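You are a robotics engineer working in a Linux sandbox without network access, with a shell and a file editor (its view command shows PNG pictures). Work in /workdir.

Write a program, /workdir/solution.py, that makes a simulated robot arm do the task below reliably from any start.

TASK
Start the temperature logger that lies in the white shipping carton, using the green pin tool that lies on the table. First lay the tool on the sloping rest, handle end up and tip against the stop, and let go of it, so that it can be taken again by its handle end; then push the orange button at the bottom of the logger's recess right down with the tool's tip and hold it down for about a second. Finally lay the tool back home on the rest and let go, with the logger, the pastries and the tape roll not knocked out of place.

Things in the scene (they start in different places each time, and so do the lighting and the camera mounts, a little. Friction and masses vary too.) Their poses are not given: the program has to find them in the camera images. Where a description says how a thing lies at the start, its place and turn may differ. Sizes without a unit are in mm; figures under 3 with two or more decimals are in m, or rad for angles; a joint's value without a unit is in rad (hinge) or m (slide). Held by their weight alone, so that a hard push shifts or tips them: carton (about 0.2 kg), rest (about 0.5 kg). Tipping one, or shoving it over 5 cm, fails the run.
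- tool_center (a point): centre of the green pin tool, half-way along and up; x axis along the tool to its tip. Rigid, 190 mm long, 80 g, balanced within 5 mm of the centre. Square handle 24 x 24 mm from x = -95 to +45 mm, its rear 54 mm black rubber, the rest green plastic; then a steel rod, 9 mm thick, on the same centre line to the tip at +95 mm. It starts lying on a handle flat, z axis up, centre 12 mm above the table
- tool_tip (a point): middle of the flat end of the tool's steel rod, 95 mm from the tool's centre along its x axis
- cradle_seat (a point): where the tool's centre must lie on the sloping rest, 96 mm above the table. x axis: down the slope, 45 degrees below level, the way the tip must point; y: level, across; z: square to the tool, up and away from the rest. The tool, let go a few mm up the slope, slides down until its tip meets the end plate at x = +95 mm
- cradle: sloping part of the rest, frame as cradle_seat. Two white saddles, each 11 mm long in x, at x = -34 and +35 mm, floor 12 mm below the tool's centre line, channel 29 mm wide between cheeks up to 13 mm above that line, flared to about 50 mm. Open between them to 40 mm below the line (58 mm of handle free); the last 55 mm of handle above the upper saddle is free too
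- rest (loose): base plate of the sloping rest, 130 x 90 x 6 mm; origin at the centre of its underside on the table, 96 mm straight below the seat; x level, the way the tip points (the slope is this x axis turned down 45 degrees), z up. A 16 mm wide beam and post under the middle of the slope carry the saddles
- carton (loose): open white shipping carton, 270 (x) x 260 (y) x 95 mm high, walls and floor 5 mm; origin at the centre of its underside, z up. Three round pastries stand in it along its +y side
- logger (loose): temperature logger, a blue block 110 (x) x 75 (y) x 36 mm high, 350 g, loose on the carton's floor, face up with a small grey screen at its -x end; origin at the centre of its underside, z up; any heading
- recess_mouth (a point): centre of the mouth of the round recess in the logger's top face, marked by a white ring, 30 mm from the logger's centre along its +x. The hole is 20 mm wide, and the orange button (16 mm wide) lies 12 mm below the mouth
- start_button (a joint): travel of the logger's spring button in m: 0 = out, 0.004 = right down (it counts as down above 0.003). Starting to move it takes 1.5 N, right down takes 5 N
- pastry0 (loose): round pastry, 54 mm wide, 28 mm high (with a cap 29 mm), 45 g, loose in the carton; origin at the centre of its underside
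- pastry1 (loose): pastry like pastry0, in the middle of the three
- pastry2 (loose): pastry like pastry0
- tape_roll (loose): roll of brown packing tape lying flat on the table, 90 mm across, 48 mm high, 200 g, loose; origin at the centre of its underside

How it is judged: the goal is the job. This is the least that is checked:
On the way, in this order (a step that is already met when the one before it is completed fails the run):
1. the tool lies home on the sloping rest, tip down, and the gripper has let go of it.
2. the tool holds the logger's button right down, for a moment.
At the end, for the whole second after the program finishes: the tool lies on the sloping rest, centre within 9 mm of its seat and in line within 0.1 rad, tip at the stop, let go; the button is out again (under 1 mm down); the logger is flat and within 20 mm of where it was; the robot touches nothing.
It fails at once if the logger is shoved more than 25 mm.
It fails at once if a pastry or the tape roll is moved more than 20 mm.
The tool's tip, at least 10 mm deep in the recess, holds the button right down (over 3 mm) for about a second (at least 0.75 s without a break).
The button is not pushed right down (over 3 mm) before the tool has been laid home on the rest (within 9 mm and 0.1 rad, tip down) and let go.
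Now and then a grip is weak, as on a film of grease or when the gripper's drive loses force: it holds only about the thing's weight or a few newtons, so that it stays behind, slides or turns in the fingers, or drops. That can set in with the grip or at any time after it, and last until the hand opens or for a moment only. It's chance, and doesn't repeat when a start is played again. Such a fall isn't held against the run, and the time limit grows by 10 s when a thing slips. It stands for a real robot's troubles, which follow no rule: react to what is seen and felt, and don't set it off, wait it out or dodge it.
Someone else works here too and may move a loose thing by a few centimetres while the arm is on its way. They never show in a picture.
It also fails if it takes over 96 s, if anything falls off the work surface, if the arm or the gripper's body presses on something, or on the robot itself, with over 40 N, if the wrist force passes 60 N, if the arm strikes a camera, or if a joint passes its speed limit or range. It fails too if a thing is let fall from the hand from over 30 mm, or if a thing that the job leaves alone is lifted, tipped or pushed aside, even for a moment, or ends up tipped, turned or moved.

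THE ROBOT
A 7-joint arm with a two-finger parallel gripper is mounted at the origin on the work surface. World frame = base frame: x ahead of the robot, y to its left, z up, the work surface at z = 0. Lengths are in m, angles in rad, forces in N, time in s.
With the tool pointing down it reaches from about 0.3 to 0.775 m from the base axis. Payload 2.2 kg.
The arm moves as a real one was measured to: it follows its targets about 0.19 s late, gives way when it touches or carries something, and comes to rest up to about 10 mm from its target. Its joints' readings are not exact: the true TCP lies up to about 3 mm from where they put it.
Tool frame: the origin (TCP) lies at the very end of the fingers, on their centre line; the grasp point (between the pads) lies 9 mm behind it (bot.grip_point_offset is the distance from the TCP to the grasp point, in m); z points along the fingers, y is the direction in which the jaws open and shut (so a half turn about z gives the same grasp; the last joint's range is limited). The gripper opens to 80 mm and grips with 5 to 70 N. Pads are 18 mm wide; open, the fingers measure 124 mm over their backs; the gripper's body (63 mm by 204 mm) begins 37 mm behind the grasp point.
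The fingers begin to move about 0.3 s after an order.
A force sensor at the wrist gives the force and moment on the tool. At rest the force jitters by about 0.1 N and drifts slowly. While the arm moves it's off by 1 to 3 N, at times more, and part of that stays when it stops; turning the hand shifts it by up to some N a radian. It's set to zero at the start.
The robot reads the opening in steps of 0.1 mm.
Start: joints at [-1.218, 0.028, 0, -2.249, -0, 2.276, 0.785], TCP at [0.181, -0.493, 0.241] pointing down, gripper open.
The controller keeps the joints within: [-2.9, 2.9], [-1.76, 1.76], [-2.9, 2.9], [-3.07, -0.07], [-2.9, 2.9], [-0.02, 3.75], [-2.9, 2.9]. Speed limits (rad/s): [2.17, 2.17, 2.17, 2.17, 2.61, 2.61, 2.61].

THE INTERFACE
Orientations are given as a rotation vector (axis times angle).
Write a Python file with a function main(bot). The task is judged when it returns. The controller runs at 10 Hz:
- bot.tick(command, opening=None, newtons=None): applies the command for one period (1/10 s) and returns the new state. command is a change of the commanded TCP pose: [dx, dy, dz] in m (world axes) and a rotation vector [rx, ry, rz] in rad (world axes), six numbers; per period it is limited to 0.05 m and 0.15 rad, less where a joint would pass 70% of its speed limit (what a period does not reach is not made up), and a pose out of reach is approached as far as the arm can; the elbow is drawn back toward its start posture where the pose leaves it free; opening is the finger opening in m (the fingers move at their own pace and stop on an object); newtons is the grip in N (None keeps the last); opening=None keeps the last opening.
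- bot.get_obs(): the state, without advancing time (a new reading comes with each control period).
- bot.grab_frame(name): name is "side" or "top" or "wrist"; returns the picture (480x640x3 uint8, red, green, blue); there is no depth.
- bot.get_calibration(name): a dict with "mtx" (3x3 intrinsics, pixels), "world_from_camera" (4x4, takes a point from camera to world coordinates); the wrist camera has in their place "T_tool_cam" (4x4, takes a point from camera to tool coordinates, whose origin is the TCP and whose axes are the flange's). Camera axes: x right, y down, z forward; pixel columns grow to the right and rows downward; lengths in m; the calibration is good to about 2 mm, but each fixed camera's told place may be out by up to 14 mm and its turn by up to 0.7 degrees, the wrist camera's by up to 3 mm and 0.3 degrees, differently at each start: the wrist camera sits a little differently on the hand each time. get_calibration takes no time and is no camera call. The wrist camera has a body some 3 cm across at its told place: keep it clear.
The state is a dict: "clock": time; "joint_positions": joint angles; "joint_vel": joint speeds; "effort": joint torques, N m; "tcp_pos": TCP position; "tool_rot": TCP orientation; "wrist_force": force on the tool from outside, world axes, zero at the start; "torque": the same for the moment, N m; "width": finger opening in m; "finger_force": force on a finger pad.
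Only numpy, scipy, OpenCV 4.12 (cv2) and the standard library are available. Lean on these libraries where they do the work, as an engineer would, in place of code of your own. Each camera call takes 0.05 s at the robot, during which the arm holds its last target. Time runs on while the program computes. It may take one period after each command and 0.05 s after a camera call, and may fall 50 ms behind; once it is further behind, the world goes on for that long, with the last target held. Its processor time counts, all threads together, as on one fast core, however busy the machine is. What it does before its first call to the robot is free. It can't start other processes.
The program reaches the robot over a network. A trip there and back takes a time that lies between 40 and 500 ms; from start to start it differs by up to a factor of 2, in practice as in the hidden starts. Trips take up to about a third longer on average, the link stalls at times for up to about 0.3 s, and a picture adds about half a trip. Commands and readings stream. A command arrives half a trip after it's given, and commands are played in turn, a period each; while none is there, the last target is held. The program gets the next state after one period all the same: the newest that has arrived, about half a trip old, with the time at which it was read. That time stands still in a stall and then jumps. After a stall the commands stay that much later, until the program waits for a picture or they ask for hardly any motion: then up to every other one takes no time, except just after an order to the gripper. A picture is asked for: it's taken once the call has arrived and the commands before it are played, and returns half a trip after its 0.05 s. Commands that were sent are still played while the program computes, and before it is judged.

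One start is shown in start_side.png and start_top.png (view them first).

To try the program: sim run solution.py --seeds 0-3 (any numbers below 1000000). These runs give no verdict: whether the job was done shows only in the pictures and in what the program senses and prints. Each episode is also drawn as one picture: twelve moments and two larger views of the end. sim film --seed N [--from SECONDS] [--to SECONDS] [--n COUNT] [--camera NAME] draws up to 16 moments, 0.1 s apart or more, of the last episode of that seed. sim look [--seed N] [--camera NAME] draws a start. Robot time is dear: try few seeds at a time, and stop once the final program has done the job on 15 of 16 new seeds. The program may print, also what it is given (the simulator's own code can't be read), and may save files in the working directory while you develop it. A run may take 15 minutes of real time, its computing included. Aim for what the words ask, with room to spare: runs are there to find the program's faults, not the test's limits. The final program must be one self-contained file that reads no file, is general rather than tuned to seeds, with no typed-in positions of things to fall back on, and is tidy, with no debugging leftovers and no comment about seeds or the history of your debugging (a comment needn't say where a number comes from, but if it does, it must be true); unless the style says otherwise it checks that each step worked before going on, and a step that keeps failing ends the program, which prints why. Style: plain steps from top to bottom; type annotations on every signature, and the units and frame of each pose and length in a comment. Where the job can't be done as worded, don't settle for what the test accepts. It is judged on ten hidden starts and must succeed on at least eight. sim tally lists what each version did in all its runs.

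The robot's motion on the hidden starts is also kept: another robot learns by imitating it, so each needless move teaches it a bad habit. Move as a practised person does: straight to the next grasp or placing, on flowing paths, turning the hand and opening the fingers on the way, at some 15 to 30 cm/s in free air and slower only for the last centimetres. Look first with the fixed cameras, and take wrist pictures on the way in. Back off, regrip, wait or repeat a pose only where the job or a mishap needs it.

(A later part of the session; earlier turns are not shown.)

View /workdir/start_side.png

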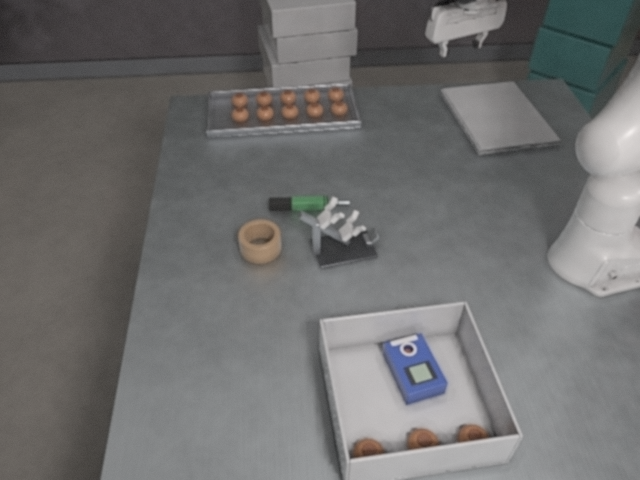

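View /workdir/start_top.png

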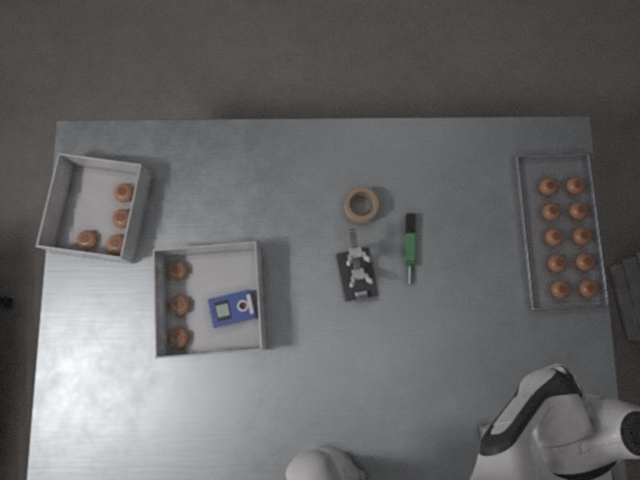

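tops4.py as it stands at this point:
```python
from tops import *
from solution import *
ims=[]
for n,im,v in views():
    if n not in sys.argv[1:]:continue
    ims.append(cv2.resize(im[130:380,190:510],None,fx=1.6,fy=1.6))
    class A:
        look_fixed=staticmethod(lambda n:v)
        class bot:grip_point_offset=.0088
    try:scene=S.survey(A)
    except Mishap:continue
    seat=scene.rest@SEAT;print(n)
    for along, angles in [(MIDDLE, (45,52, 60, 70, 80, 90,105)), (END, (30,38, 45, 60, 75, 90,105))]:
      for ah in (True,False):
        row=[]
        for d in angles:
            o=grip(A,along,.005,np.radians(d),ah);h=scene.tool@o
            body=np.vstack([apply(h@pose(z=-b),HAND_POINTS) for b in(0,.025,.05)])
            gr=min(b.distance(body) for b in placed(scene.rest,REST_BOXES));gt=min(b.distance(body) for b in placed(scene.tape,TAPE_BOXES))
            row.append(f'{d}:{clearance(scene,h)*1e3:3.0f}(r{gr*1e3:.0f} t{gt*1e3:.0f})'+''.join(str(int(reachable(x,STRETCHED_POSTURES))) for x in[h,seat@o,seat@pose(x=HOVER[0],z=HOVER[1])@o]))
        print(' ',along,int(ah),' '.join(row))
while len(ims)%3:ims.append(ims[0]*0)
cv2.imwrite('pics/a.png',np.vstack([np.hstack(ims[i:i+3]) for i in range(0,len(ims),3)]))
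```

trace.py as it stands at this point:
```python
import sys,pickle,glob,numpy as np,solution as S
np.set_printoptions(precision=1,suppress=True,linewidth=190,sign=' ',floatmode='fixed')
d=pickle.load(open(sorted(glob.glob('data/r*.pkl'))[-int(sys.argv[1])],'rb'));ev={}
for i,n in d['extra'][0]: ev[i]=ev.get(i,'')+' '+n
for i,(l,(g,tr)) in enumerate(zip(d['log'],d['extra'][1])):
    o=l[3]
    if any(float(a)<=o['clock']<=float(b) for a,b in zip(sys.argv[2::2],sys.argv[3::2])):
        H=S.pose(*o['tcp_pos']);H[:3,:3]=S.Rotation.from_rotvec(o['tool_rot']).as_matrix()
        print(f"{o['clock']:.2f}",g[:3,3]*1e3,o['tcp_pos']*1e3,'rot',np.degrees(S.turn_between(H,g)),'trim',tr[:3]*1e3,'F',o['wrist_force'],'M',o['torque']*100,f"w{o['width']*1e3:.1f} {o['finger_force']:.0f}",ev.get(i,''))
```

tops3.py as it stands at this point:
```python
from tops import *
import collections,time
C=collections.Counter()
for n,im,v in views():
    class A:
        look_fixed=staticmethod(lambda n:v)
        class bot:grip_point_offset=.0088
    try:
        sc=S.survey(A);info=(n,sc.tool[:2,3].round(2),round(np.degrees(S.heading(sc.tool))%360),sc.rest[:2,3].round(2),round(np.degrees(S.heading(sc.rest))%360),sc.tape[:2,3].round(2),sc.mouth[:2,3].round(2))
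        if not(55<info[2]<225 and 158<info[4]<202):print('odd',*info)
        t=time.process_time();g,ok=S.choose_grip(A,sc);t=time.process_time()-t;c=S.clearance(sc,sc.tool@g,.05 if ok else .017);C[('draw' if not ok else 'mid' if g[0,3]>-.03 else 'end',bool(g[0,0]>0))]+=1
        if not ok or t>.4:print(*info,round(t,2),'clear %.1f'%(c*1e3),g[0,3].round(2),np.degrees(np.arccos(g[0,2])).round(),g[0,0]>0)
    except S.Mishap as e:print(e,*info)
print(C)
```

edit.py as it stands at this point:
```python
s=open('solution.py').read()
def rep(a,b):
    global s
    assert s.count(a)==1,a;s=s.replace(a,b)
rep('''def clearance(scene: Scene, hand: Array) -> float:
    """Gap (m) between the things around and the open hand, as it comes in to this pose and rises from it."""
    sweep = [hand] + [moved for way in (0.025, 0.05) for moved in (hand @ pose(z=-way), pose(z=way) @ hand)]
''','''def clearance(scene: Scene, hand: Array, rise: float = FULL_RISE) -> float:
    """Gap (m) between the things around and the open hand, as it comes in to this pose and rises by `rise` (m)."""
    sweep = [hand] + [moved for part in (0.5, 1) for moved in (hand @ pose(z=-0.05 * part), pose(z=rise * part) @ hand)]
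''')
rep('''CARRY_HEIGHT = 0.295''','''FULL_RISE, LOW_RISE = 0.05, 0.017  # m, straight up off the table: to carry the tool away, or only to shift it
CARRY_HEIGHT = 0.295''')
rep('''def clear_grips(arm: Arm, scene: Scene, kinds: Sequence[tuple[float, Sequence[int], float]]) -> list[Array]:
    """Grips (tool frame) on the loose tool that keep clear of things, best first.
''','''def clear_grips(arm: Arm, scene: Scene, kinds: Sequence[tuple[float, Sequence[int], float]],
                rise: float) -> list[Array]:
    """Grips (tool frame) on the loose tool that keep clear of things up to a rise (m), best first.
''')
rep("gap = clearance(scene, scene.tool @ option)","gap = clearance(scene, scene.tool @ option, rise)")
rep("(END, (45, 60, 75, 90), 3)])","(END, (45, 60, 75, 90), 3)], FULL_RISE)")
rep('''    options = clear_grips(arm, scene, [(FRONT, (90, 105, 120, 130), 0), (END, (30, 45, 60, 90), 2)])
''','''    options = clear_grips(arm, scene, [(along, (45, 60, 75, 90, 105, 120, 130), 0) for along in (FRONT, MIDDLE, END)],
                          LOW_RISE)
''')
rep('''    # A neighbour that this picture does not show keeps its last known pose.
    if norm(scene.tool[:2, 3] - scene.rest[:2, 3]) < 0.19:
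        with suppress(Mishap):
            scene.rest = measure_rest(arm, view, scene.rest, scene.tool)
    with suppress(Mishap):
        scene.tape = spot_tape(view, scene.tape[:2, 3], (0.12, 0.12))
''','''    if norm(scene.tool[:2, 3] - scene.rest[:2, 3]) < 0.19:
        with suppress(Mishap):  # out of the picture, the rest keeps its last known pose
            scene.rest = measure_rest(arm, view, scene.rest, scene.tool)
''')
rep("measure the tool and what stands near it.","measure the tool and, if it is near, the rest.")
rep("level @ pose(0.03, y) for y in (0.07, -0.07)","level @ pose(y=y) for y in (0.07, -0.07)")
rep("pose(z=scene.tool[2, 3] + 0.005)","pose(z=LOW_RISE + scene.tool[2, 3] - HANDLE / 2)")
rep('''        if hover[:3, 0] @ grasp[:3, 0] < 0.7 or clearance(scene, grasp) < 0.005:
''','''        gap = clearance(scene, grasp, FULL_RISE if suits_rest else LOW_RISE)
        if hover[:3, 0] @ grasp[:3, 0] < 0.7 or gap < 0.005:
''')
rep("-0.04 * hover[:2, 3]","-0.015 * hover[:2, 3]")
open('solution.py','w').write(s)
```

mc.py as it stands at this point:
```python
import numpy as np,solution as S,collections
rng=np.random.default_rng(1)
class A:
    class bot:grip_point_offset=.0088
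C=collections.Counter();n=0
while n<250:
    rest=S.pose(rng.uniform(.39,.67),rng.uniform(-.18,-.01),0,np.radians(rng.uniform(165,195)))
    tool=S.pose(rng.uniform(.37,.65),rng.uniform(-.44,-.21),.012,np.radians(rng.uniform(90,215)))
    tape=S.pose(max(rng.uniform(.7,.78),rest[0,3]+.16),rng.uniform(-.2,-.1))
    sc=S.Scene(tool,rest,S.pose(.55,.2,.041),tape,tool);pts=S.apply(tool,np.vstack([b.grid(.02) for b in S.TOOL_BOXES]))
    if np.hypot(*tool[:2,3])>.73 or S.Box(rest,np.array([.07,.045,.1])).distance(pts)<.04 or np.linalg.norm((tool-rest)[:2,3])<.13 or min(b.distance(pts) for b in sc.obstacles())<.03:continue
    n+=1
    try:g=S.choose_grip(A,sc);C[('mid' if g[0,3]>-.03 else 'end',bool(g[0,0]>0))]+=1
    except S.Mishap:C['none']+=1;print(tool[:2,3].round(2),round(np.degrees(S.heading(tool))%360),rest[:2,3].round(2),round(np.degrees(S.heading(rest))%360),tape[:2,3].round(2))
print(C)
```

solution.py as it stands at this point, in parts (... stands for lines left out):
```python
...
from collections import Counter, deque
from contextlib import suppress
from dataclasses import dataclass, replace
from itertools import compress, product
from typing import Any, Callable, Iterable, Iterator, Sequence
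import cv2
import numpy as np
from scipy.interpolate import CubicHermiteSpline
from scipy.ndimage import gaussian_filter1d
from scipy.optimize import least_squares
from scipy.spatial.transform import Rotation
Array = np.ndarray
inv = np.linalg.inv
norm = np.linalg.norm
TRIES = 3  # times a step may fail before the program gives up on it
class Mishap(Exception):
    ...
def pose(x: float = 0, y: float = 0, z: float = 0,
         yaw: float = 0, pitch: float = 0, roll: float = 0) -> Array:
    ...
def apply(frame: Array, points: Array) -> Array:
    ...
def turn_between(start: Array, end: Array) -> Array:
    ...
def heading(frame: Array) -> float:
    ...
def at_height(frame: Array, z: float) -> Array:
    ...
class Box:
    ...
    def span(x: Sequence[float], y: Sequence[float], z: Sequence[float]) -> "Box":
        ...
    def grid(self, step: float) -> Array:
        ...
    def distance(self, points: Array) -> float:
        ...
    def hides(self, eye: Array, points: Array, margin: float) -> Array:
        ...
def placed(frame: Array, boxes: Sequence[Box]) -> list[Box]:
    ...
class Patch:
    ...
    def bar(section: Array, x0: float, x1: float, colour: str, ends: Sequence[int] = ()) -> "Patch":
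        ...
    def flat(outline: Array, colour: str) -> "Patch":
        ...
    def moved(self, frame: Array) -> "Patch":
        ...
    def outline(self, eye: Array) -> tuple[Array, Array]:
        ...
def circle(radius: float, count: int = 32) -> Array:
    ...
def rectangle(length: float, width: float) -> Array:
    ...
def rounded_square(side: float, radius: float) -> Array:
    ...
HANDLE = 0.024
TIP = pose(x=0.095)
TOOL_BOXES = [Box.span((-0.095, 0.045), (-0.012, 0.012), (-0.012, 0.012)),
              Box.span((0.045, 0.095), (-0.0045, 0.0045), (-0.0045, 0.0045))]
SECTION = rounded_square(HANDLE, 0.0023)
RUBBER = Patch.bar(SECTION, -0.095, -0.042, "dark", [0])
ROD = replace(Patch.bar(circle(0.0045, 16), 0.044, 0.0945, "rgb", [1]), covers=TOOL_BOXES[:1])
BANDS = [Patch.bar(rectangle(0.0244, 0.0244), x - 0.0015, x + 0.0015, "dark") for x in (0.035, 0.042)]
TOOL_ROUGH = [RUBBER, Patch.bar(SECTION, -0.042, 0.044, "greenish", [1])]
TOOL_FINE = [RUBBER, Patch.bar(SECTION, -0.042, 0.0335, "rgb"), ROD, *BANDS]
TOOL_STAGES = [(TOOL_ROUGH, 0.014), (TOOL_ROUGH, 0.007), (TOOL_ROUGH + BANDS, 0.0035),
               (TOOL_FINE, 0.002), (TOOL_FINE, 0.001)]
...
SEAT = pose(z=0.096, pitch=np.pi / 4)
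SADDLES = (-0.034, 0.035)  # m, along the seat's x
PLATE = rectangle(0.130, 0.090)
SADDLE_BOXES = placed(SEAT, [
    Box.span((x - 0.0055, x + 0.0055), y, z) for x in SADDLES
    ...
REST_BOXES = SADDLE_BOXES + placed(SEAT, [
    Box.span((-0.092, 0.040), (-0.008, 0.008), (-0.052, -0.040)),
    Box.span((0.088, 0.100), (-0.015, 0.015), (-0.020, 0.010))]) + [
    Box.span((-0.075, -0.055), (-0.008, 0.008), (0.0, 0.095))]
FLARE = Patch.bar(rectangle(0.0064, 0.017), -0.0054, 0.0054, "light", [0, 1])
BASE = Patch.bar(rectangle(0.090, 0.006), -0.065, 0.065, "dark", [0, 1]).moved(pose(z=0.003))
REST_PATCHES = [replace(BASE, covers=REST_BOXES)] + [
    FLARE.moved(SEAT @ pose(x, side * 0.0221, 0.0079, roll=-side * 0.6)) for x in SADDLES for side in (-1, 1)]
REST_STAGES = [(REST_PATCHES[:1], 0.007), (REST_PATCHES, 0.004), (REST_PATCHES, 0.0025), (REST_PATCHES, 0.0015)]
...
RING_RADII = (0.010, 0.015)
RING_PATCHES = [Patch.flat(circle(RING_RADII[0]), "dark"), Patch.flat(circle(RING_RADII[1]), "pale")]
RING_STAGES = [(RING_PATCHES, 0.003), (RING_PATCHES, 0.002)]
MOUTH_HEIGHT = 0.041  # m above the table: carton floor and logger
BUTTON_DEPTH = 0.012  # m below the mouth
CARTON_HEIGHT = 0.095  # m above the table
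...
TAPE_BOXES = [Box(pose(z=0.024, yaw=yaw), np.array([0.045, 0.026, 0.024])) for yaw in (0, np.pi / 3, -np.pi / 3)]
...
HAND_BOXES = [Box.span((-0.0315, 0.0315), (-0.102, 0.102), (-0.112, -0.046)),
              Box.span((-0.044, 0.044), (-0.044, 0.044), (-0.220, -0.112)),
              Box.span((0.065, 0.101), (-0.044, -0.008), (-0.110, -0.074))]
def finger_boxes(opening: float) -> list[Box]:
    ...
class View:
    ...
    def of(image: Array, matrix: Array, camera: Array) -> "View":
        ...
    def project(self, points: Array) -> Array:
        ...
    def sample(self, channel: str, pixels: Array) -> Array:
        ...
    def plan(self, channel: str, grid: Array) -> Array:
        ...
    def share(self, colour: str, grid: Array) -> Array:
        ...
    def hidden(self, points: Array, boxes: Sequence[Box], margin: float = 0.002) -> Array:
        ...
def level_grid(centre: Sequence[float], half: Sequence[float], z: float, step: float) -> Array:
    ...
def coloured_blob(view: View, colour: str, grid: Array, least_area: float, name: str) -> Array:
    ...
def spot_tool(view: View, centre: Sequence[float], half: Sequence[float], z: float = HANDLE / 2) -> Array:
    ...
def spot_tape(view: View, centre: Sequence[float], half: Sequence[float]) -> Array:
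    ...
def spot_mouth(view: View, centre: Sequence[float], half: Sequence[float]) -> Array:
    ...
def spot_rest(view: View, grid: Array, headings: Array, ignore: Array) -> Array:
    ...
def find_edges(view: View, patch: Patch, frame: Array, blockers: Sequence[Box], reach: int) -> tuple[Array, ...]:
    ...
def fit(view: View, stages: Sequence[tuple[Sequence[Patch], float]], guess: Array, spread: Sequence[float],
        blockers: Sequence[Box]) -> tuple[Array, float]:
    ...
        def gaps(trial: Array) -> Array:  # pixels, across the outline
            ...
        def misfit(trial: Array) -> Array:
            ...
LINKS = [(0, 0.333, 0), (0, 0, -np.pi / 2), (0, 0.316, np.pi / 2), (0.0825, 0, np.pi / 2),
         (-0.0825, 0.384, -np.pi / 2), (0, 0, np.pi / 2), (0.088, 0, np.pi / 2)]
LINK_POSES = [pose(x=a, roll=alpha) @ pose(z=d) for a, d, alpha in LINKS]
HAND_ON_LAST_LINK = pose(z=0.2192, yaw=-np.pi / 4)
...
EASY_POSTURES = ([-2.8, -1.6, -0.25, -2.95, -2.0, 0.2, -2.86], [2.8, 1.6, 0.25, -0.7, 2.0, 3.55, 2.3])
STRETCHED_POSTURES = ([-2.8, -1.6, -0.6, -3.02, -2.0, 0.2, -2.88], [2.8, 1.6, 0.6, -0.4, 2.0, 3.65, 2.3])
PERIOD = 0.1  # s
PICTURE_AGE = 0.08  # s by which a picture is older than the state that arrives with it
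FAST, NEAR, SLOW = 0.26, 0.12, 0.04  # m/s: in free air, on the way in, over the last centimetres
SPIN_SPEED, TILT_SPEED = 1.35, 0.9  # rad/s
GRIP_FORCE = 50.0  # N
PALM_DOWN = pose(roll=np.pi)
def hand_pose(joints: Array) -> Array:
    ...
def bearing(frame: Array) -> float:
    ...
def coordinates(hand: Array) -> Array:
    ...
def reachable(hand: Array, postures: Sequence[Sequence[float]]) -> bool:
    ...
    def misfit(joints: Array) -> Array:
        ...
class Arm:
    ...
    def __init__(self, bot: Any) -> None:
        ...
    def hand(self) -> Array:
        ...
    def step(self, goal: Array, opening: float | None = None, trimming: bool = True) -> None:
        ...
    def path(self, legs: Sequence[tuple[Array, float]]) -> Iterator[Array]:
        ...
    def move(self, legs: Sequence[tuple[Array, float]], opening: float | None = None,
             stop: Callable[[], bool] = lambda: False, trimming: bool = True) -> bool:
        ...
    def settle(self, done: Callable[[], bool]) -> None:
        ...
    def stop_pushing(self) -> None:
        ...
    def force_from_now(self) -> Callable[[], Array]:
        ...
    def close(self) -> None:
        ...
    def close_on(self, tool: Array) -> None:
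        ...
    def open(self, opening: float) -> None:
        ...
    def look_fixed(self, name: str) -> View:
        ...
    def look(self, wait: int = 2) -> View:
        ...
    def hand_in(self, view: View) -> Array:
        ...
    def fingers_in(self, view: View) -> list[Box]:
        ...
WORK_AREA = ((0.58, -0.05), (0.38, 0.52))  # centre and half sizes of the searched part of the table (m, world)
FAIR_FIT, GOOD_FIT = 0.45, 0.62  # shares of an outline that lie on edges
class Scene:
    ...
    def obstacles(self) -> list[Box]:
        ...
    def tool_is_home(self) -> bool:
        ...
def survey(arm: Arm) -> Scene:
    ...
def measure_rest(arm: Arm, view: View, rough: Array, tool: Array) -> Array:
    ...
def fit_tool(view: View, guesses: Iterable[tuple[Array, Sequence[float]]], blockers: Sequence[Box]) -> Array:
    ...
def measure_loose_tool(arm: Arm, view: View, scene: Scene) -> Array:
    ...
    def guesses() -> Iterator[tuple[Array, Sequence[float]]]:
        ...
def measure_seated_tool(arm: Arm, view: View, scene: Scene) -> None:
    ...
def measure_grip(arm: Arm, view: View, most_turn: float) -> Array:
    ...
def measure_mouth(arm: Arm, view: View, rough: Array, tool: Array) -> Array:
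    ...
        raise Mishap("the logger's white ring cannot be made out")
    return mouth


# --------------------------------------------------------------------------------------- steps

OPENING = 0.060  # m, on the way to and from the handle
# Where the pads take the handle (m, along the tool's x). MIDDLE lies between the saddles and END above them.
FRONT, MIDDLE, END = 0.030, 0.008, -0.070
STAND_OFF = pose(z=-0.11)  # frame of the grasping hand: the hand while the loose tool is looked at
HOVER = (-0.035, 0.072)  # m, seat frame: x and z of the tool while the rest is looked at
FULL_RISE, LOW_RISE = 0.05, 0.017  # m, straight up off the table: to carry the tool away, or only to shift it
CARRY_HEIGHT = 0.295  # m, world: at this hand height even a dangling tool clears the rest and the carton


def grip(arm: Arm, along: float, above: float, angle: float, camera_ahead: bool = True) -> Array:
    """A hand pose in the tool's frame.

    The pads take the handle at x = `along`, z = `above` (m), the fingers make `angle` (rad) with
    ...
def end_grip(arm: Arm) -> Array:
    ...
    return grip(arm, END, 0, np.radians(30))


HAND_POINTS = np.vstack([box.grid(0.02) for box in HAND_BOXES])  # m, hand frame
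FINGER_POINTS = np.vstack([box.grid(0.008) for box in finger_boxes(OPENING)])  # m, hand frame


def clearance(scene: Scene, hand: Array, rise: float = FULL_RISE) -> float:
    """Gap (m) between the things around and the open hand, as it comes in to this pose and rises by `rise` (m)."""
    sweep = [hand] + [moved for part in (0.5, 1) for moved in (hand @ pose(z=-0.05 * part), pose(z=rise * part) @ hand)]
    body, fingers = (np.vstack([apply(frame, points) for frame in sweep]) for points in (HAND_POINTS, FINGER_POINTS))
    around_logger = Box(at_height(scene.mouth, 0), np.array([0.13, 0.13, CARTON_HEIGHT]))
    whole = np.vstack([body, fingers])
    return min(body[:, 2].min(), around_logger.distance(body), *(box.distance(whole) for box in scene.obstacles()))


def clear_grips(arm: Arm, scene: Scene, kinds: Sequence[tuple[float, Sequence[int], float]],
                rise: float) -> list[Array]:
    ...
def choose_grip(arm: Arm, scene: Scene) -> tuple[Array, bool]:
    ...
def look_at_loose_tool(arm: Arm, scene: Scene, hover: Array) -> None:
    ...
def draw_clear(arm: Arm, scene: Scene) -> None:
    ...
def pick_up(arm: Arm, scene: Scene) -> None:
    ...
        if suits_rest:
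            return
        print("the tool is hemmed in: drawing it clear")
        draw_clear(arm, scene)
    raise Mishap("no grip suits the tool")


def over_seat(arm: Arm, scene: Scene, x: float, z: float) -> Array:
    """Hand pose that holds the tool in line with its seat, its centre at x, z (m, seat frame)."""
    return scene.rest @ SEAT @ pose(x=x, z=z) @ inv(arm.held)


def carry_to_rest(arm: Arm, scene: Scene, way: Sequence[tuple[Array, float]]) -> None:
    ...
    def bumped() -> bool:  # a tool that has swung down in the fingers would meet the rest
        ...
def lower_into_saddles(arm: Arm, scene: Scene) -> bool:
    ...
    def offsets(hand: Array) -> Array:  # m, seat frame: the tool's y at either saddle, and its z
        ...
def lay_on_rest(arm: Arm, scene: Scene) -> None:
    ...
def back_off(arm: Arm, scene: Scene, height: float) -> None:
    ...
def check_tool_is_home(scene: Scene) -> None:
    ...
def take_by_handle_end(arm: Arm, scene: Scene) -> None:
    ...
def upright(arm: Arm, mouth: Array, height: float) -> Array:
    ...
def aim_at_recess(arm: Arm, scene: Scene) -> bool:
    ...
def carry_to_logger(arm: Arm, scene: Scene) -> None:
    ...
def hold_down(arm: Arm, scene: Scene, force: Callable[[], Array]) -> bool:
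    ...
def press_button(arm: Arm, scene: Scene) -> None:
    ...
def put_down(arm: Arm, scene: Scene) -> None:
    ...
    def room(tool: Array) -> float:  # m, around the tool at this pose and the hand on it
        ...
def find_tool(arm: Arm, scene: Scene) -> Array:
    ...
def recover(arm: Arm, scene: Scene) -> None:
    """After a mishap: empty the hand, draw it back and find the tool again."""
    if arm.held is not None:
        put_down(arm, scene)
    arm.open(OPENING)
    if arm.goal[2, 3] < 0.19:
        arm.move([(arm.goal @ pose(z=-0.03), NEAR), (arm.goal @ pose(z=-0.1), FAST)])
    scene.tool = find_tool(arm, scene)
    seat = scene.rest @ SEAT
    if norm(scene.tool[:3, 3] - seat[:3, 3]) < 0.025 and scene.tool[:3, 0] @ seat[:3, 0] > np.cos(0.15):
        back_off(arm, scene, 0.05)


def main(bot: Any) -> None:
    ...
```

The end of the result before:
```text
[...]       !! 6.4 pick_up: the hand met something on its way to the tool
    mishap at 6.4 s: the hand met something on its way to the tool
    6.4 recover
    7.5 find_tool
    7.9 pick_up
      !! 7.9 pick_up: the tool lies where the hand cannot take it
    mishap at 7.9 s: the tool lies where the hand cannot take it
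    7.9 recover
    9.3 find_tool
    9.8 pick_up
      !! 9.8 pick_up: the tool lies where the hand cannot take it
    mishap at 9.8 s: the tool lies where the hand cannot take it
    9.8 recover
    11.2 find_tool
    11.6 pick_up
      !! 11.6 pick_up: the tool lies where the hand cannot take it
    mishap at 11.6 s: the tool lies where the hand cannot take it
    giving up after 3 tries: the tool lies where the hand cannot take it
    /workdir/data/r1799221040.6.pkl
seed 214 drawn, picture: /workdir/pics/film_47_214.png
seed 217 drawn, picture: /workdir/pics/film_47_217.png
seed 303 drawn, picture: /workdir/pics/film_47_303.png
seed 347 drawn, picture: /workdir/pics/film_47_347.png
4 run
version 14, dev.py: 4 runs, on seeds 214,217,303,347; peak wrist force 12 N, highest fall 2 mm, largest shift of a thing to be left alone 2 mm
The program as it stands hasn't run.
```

```bash
cd /workdir && grep -A22 'seed 303: ran' o.txt | cut -c1-150; sim film --seed 303 --from 4.5 --to 7.5 --n 8 --camera side; python tops4.py 303 264; python trace.py 4 5 7 | cut -c1-150
```

View /workdir/pics/film_47_303.png

```text
seed 303: ran (13.27 s, 1.52 s of it while the program computed)
  peaks (forces smoothed over 0.04 s; joint_speed as a share of its limit): {'wrist_N': 12.36, 'joint_speed': 0.6}
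  printed:
    0.0 pick_up
       fit tool pos [ 486.5 -231.3   13.2] ypr [176.3   0.    0. ] d [-2.9  0.4  1.2] [0.2 0.  0. ] sup 0.86
       fit rest pos [ 472.8 -142.3   -2.7] ypr [176.4  -0.2   0.3] d [ 2.5 -4.5 -2.7] [ 0.4 -0.2  0.3] sup 0.41
      !! 6.4 pick_up: the hand met something on its way to the tool
    mishap at 6.4 s: the hand met something on its way to the tool
    6.4 recover
      6.5 open err [ 9.1 -0.2 -1. ] [-0.3 -0.2  0.1] F [-0.6  0.4  2.7] w 0.06006 ff 0.8 q [-0.24  1.25 -0.15 -0.88 -0.08  1.37 -2.67]
    7.5 find_tool
       fit tool pos [ 486.7 -231.4   13.7] ypr [176.3   0.1   0. ] d [-4.2  0.5  1.7] [-0.2  0.1  0. ] sup 0.8
    7.9 pick_up
      !! 7.9 pick_up: the tool lies where the hand cannot take it
    mishap at 7.9 s: the tool lies where the hand cannot take it
    7.9 recover
      8.3 open err [ 46.9 -11.3   8. ] [ 0.6  1.1 -0.6] F [-1.   0.1  1. ] w 0.06006 ff 0.0 q [-0.22  1.36 -0.2  -0.51 -0.03  1.14 -2.69]
    9.3 find_tool
       fit tool pos [ 485.4 -233.6   12.3] ypr [176.5  -0.    0. ] d [-2.2 -0.3  0.3] [-0.3 -0.   0. ] sup 0.89
    9.8 pick_up
      !! 9.8 pick_up: the tool lies where the hand cannot take it
    mishap at 9.8 s: the tool lies where the hand cannot take it
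    9.8 recover
picture: /workdir/pics/part_4_303.png
264
  0.008 1 45: -8(r27 t-8)011 52: -1(r23 t-1)111 60:  3(r18 t3)111 70: -2(r12 t12)111 80: -3(r-1 t17)111 90: -3(r-3 t23)101 105: -4(r-4 t34)100
  0.008 0 45: -8(r27 t-8)011 52: -1(r23 t-1)111 60:  3(r18 t3)111 70: -2(r12 t12)111 80: -3(r-1 t17)111 90: -3(r-3 t23)101 105: -4(r-4 t34)100
  -0.07 1 30:-22(r87 t-22)011 38:-21(r81 t-21)011 45:-16(r76 t-16)011 60:-15(r65 t-15)011 75: -3(r55 t-3)111 90:  6(r45 t6)111 105:  4(r29 t4)100
  -0.07 0 30:-38(r87 t-22)011 38:-22(r81 t-21)011 45:-16(r76 t-16)011 60:-15(r65 t-15)011 75: -3(r55 t-3)111 90:  6(r45 t6)111 105:  4(r29 t4)100
303
  0.008 1 45: -5(r-5 t101)111 52: -4(r-4 t119)111 60: -4(r-4 t139)111 70: -5(r-5 t160)110 80: -5(r-5 t175)111 90: -5(r-5 t183)100 105: -5(r-5 t194)100
  0.008 0 45: -8(r-5 t75)111 52: -4(r-4 t82)111 60: -4(r-4 t96)111 70: -5(r-5 t112)111 80: -5(r-5 t124)101 90: -5(r-5 t136)100 105: -5(r-5 t160)100
  -0.07 1 30:  8(r36 t13)011 38:  8(r29 t29)011 45:  4(r23 t44)111 60: -2(r11 t72)111 75: -2(r-2 t93)110 90: -3(r-3 t106)101 105: -4(r-4 t117)100
  -0.07 0 30:-38(r36 t13)011 38:-22(r29 t29)011 45: -8(r23 t42)111 60: -2(r11 t57)111 75: -2(r-2 t69)111 90: -3(r-3 t82)100 105: -4(r-4 t104)100
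5.08 [ 639.4 -240.4   87.7] [ 592.3 -240.1   97.5] rot [ 1.4  2.2  6.6] trim [ 30.9 -11.0   3.4] F [-1.1  0.3  0.3] M [-21.8 -98.3  -1.0] w60.1 0 
5.17 [ 635.3 -240.2   84.8] [ 593.0 -239.0   97.8] rot [ 1.4  2.2  6.4] trim [ 42.5 -11.1   1.3] F [-0.9  0.5  0.7] M [-20.0 -96.4  -2.9] w60.1 0 
5.28 [ 627.4 -239.8   79.2] [ 593.8 -239.7   98.2] rot [ 1.2  2.4  5.5] trim [ 53.9 -11.4  -0.9] F [-1.1 -0.0  1.6] M [-20.4 -88.2   0.7] w60.1 0 
5.31 [ 616.6 -239.3   71.6] [ 594.3 -239.9   97.8] rot [ 1.1  2.5  5.1] trim [ 64.8 -11.6  -3.4] F [-0.2 -0.3  1.4] M [ -26.9 -107.8    3.9] w60.1 0 
5.46 [ 605.1 -238.7   63.2] [ 593.8 -236.9   93.0] rot [ 0.6  1.9  3.0] trim [ 74.6 -11.7  -6.6] F [-0.5 -0.1  1.5] M [-16.3 -97.4   2.0] w60.1 0 
5.57 [ 594.5 -238.1   54.9] [ 593.4 -233.2   88.1] rot [ 0.4  1.3  1.7] trim [ 82.7 -12.4  -9.9] F [-0.6  1.2  1.5] M [ -12.9 -100.0   -1.6] w60.1 0 
5.67 [ 585.1 -237.6   46.7] [ 593.1 -230.7   81.3] rot [ 0.1  0.9  0.5] trim [ 86.7 -13.4 -12.7] F [-1.4  0.4  1.2] M [ -11.8 -101.0   -0.1] w60.1 0 
5.78 [ 576.8 -237.1   38.7] [ 592.1 -229.7   71.6] rot [-0.2  0.6 -0.6] trim [ 88.2 -14.4 -14.8] F [-0.0  0.5  2.6] M [  -9.0 -101.6   -2.1] w60.1 0 
5.88 [ 569.3 -236.6   31.2] [ 591.0 -230.6   58.1] rot [-0.2  0.4 -1.6] trim [ 89.1 -15.3 -16.1] F [-0.5  0.2  2.8] M [  -9.3 -100.0    0.3] w60.1 0 
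5.97 [ 563.1 -236.2   25.0] [ 589.9 -231.9   40.8] rot [-0.1  0.7 -2.2] trim [ 89.4 -16.1 -16.6] F [-0.9 -0.0  0.2] M [  -9.6 -108.2    0.0] w60.1 0 
6.08 [ 558.7 -236.0   20.5] [ 586.0 -232.9   24.2] rot [-0.2  0.6 -2.5] trim [ 88.9 -16.8 -16.0] F [ 0.5  0.5  0.0] M [  -8.5 -112.0    0.6] w60.1 0 
6.17 [ 555.5 -235.7   17.3] [ 580.1 -233.9   12.3] rot [-0.3  0.4 -2.6] trim [ 87.4 -17.3 -14.5] F [-0.7  0.5 -1.1] M [  -8.7 -110.3    0.0] w60.1 0 
6.25 [ 553.1 -235.6   14.9] [ 575.5 -234.7    6.6] rot [-0.5  0.3 -2.6] trim [ 85.1 -17.7 -12.2] F [  6.6   2.8  10.3] M [  8.6 -95.3 -13.1] w59.9 7 
6.38 [ 575.5 -234.7    6.6] [ 572.6 -233.9    9.7] rot [-0.1  0.2 -0.0] trim [ 82.2 -18.0  -9.3] F [ 1.0  0.5  0.7] M [  -6.9 -102.3   -2.2] w60.1 0 
6.47 [ 575.5 -234.7    6.6] [ 566.5 -234.5    7.7] rot [-0.3 -0.2  0.1] trim [ 82.2 -18.0  -9.3] F [-0.6  0.4  2.7] M [ -11.2 -102.3    1.2] w60.1 1  
6.58 [ 576.2 -234.7    7.4] [ 565.1 -234.6    8.8] rot [-0.3  0.0  0.1] trim [ 82.2 -18.0  -9.3] F [-1.1  0.8  1.4] M [  -5.9 -101.3   -5.0] w60.1 0 
6.67 [ 578.7 -234.8    9.9] [ 565.2 -234.4    8.8] rot [-0.3  0.0  0.1] trim [ 84.7 -18.0  -9.8] F [-0.3  0.2  0.8] M [ -11.4 -103.3    0.6] w60.1 0 
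6.77 [ 583.6 -234.9   14.8] [ 564.6 -234.2    7.4] rot [-0.3 -0.1  0.1] trim [ 87.2 -18.0 -10.3] F [ 1.4 -0.4  3.7] M [-30.6 -91.7  16.9] w60.1 2 
6.77 [ 591.3 -235.1   22.6] [ 564.6 -234.2    7.4] rot [-0.3 -0.1  0.1] trim [ 89.8 -18.2 -10.5] F [ 1.4 -0.4  3.7] M [-30.6 -91.7  16.9] w60.1 2 
6.98 [ 601.8 -235.4   33.2] [ 567.9 -233.5   10.0] rot [-0.3 -0.2  0.1] trim [ 89.8 -18.2 -10.5] F [-1.7  0.2  0.4] M [ -10.8 -104.8    1.5] w60.1 0
```

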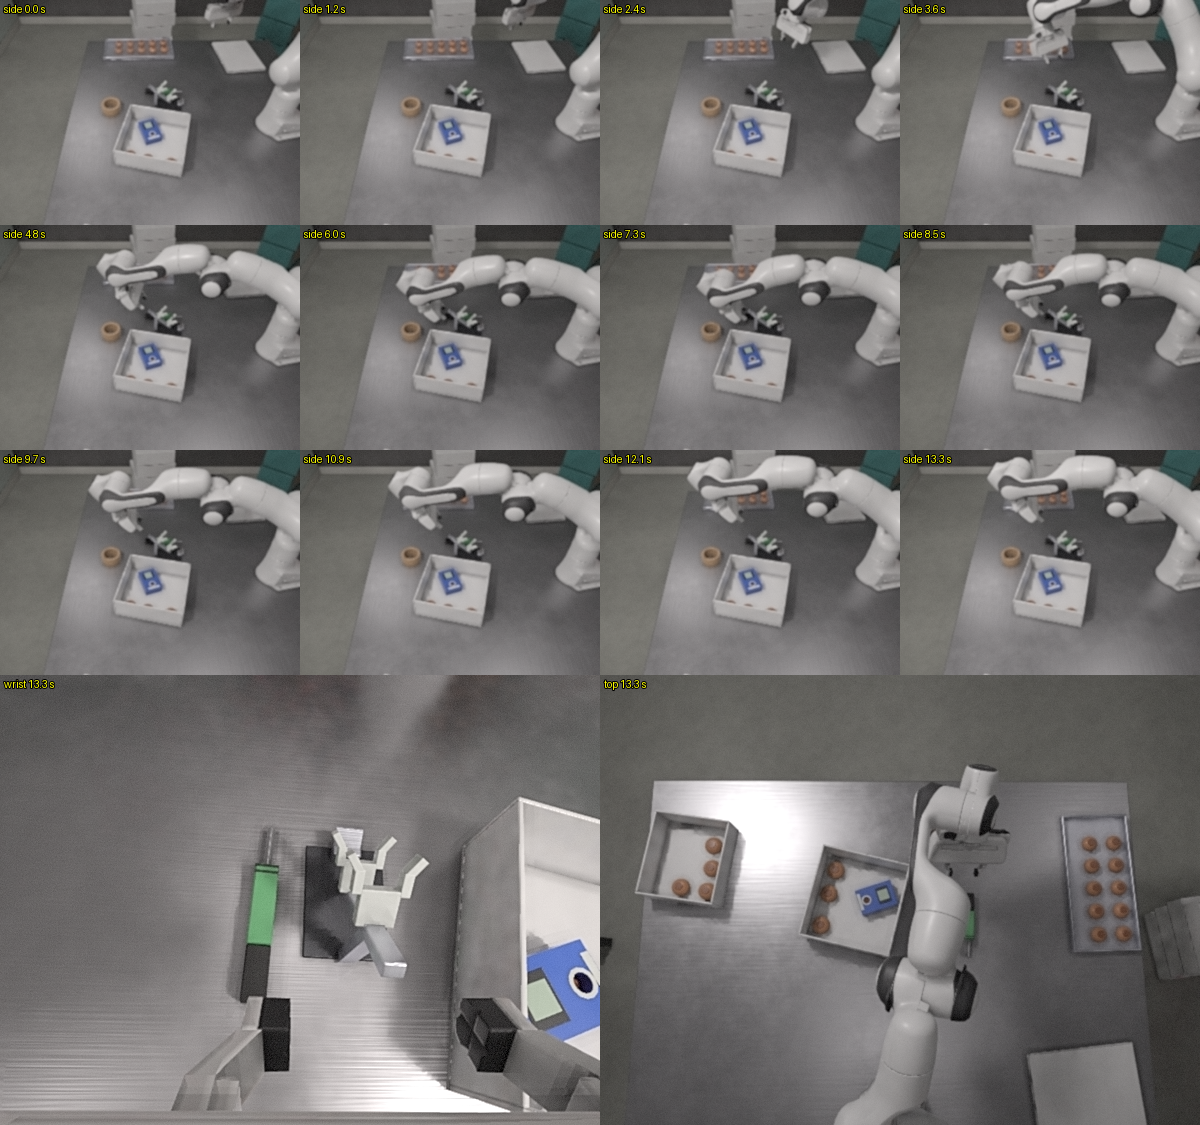

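```bash
cd /workdir && cp solution.py v4.py && cat > edit.py <<'E'
s=open('solution.py').read()
def between(a,b,new):
    global s
    i=s.index(a);j=s.index(b,i) if b else len(s);s=s[:i]+new+s[j:]
def rep(a,b):
    global s
    assert s.count(a)==1,a;s=s.replace(a,b)
between('# Where the pads take the handle','HOVER = (','''MIDDLE, END = 0.008, -0.070  # m, tool frame: where the pads take the handle, between or above the saddles
STAND_OFF = 0.11  # m: how far short of its grasp the hand is while the loose tool is looked at
''')
between('FULL_RISE, LOW_RISE','CARRY_HEIGHT = ','')
between('def clearance(','def over_seat(','''def clearance(scene: Scene, hand: Array) -> float:
    """Gap (m) between the things around and the open hand, as it comes in to this pose and rises from it."""
    sweep = [hand] + [moved for way in (0.025, 0.05) for moved in (hand @ pose(z=-way), pose(z=way) @ hand)]
    body, fingers = (np.vstack([apply(frame, points) for frame in sweep]) for points in (HAND_POINTS, FINGER_POINTS))
    around_logger = Box(at_height(scene.mouth, 0), np.array([0.13, 0.13, CARTON_HEIGHT]))
    whole = np.vstack([body, fingers])
    return min(body[:, 2].min(), around_logger.distance(body), *(box.distance(whole) for box in scene.obstacles()))


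def stand_off(hand: Array, back: float) -> Array:
    """The hand pose STAND_OFF short of the given one: `back` (m) along the fingers and the rest straight up."""
    return pose(z=STAND_OFF - back) @ hand @ pose(z=-back)


def choose_grip(arm: Arm, scene: Scene) -> tuple[Array, float] | None:
    """The best grip (tool frame) for the loose tool that is clear of things and suits the rest too, if any.

    With it comes the length (m) of the way in along the fingers that the arm can reach.
    """
    options = []
    for along, angles, extra_cost in [(MIDDLE, (52, 60, 70, 80, 90), 0), (END, (45, 60, 75, 90), 3)]:
        for camera_ahead, degrees in product((True, False), angles):
            option = grip(arm, along, 0.005, np.radians(degrees), camera_ahead)
            gap = clearance(scene, scene.tool @ option)
            cost = extra_cost + 2 * (not camera_ahead) + abs(degrees - 62) / 20 + 300 * max(0, 0.02 - gap)
            if gap > 0.008:
                options.append((cost, option))
    options.sort(key=lambda entry: entry[0])
    seat = scene.rest @ SEAT
    demands = [(EASY_POSTURES, STAND_OFF), (STRETCHED_POSTURES, STAND_OFF), (STRETCHED_POSTURES, 0.02)]
    for (postures, back), (_, option) in product(demands, options):
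        hands = [stand_off(scene.tool @ option, back), seat @ option,
                 seat @ pose(x=HOVER[0], z=HOVER[1]) @ option, scene.tool @ option @ pose(z=-back / 2)]
        if all(reachable(hand, postures) for hand in hands):
            return option, back
    return None


def approach(arm: Arm, scene: Scene, place: Array, back: float) -> bool:
    """Bring the open hand to a place (tool frame) at the loose tool, the last `back` (m) along the fingers.

    The tool and, if it is near, the rest are measured on the way in. False if they rule the place out.
    """
    hover = stand_off(scene.tool @ place, back)
    arch = min(0.05, 0.3 * norm(hover[:2, 3] - arm.goal[:2, 3]) + 0.05 * norm(turn_between(arm.goal, hover)))  # m
    arm.move([(pose(z=arch) @ hover, FAST), (hover, NEAR * 1.4)], OPENING)
    view = arm.look()
    scene.tool = measure_loose_tool(arm, view, scene)
    if norm(scene.tool[:2, 3] - scene.rest[:2, 3]) < 0.19:
        with suppress(Mishap):  # out of the picture, the rest keeps its last known pose
            scene.rest = measure_rest(arm, view, scene.rest, scene.tool)

    hand = scene.tool @ place
    if hover[:3, 0] @ hand[:3, 0] < 0.7 or clearance(scene, hand) < 0.005:
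        print("seen from close by, the tool needs another approach")
        return False
    force = arm.force_from_now()
    legs = [(hand @ pose(z=-min(back, 0.06)), NEAR * 1.3), (hand @ pose(z=-0.015), NEAR), (hand, SLOW)]
    if not arm.move(legs, stop=lambda: norm(force()) > 8):
        raise Mishap("the hand met something on its way to the tool")
    return True


def rake_clear(arm: Arm, scene: Scene) -> None:
    """Rake a hemmed-in tool sideways into the open, with the hand turned lengthwise to it."""
    options = []
    for side, degrees, camera_ahead in product((1, -1), (60, 75), (False, True)):
        rake = pose(-0.01, side * 0.034, yaw=side * np.pi / 2) @ grip(arm, 0, 0.007, np.radians(degrees), camera_ahead)
        shift = pose(y=-side * 0.08)  # tool frame
        hands = [scene.tool @ rake, scene.tool @ shift @ rake, scene.tool @ shift @ grip(arm, MIDDLE, 0.005, np.pi / 3)]
        gap = min(clearance(scene, hand) for hand in hands)
        if gap > 0.005 and reachable(stand_off(hands[0], STAND_OFF), STRETCHED_POSTURES):
            options.append((min(gap, 0.02), rake, shift))
    if not options or scene.tool[2, 3] > HANDLE:
        raise Mishap("the tool lies where the hand cannot take it")
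    _, rake, shift = max(options, key=lambda entry: entry[0])
    if approach(arm, scene, rake, STAND_OFF):
        scene.tool = scene.free_place = scene.tool @ shift
        hand = scene.tool @ rake
        arm.move([(hand, NEAR * 0.8), (scene.tool @ pose(z=0.08) @ rake, NEAR * 1.4)])


def pick_up(arm: Arm, scene: Scene) -> None:
    """Take the loose tool with a grip that suits the rest."""
    for _ in range(TRIES + 1):
        choice = choose_grip(arm, scene)
        if choice is None:
            print("there is no room to take the tool: raking it clear")
            rake_clear(arm, scene)
        elif approach(arm, scene, *choice):
            arm.close_on(scene.tool)
            return
    raise Mishap("no grip suits the tool")


''')
rep("(arm.goal @ pose(z=-0.1), FAST)","(stand_off(arm.goal, 0.05), FAST)")
open('solution.py','w').write(s)
s=open('tops3.py').read()
s=s[:s.index("        t=time")]+'''        ch=S.choose_grip(A,sc)
        if ch is None:
            def ap(arm,scene,rake,back):print('rake',*info,'clear %.0f'%(1e3*S.clearance(scene,scene.tool@rake)),rake[:3,3].round(3),rake[2,0].round(2));return False
            S.approach=ap;S.rake_clear(A,sc);C['rake']+=1
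        else:C[('mid' if ch[0][0,3]>-.03 else 'end',bool(ch[0][0,0]>0),ch[1])]+=1
    except S.Mishap as e:print(e,*info)
print(C)
'''
open('tops3.py','w').write(s)
s=open('mc.py').read()
s=s.replace("try:g=S.choose_grip(A,sc);C[('mid' if g[0,3]>-.03 else 'end',bool(g[0,0]>0))]+=1","try:\n        ch=S.choose_grip(A,sc);S.approach=lambda *a:False\n        if ch is None:S.rake_clear(A,sc);print('rake',tool[:2,3].round(2),rest[:2,3].round(2))\n        C[ch and ch[1]]+=1")
open('mc.py','w').write(s)
E
python edit.py; python mc.py > m.txt & python tops3.py; wait; cat m.txt
```

```text
rake 253 [ 0.57 -0.27] 199 [ 0.58 -0.13] 185 [ 0.74 -0.1 ] [0.55 0.21] clear 25 [-0.01  -0.038 -0.001] -0.5
rake 263 [ 0.61 -0.27] 210 [ 0.6  -0.13] 195 [ 0.77 -0.11] [0.42 0.12] clear 25 [-0.01  -0.038 -0.001] -0.5
rake 264 [ 0.61 -0.25] 150 [ 0.61 -0.12] 175 [ 0.74 -0.19] [0.5  0.29] clear 25 [-0.01  -0.038 -0.001] -0.5
rake 286 [ 0.61 -0.28] 165 [ 0.45 -0.1 ] 180 [ 0.7  -0.18] [0.63 0.05] clear 25 [-0.01  -0.038 -0.001] -0.5
rake 303 [ 0.52 -0.22] 178 [ 0.5  -0.13] 180 [ 0.77 -0.09] [0.58 0.09] clear 9 [-0.01  -0.038 -0.001] -0.5
rake 315 [ 0.65 -0.28] 216 [ 0.57 -0.15] 180 [ 0.72 -0.13] [0.64 0.13] clear 13 [-0.01  -0.036 -0.002] -0.26
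rake 327 [ 0.44 -0.22] 112 [ 0.59 -0.23] 175 [ 0.76 -0.08] [0.66 0.16] clear 12 [-0.01  -0.038 -0.001] 0.5
rake 346 [ 0.55 -0.23] 193 [ 0.5  -0.09] 175 [ 0.78 -0.09] [0.49 0.23] clear 25 [-0.01  -0.038 -0.001] -0.5
rake 347 [ 0.59 -0.31] 188 [ 0.61 -0.2 ] 185 [ 0.77 -0.13] [0.5  0.08] clear 25 [-0.01  -0.038 -0.001] -0.5
Counter({('mid', True, 0.11): 86, ('mid', False, 0.11): 40, 'rake': 9, ('end', True, 0.11): 6, ('end', False, 0.11): 5, ('mid', True, 0.02): 2, ('end', True, 0.02): 1})
rake [ 0.64 -0.29] [ 0.56 -0.14]
rake [ 0.52 -0.24] [ 0.59 -0.13]
rake [ 0.62 -0.24] [ 0.57 -0.12]
rake [ 0.42 -0.23] [ 0.43 -0.08]
rake [ 0.63 -0.26] [ 0.55 -0.04]
rake [ 0.65 -0.28] [ 0.63 -0.14]
rake [ 0.37 -0.27] [ 0.46 -0.16]
Counter({0.11: 241, None: 7, 0.02: 2})
```

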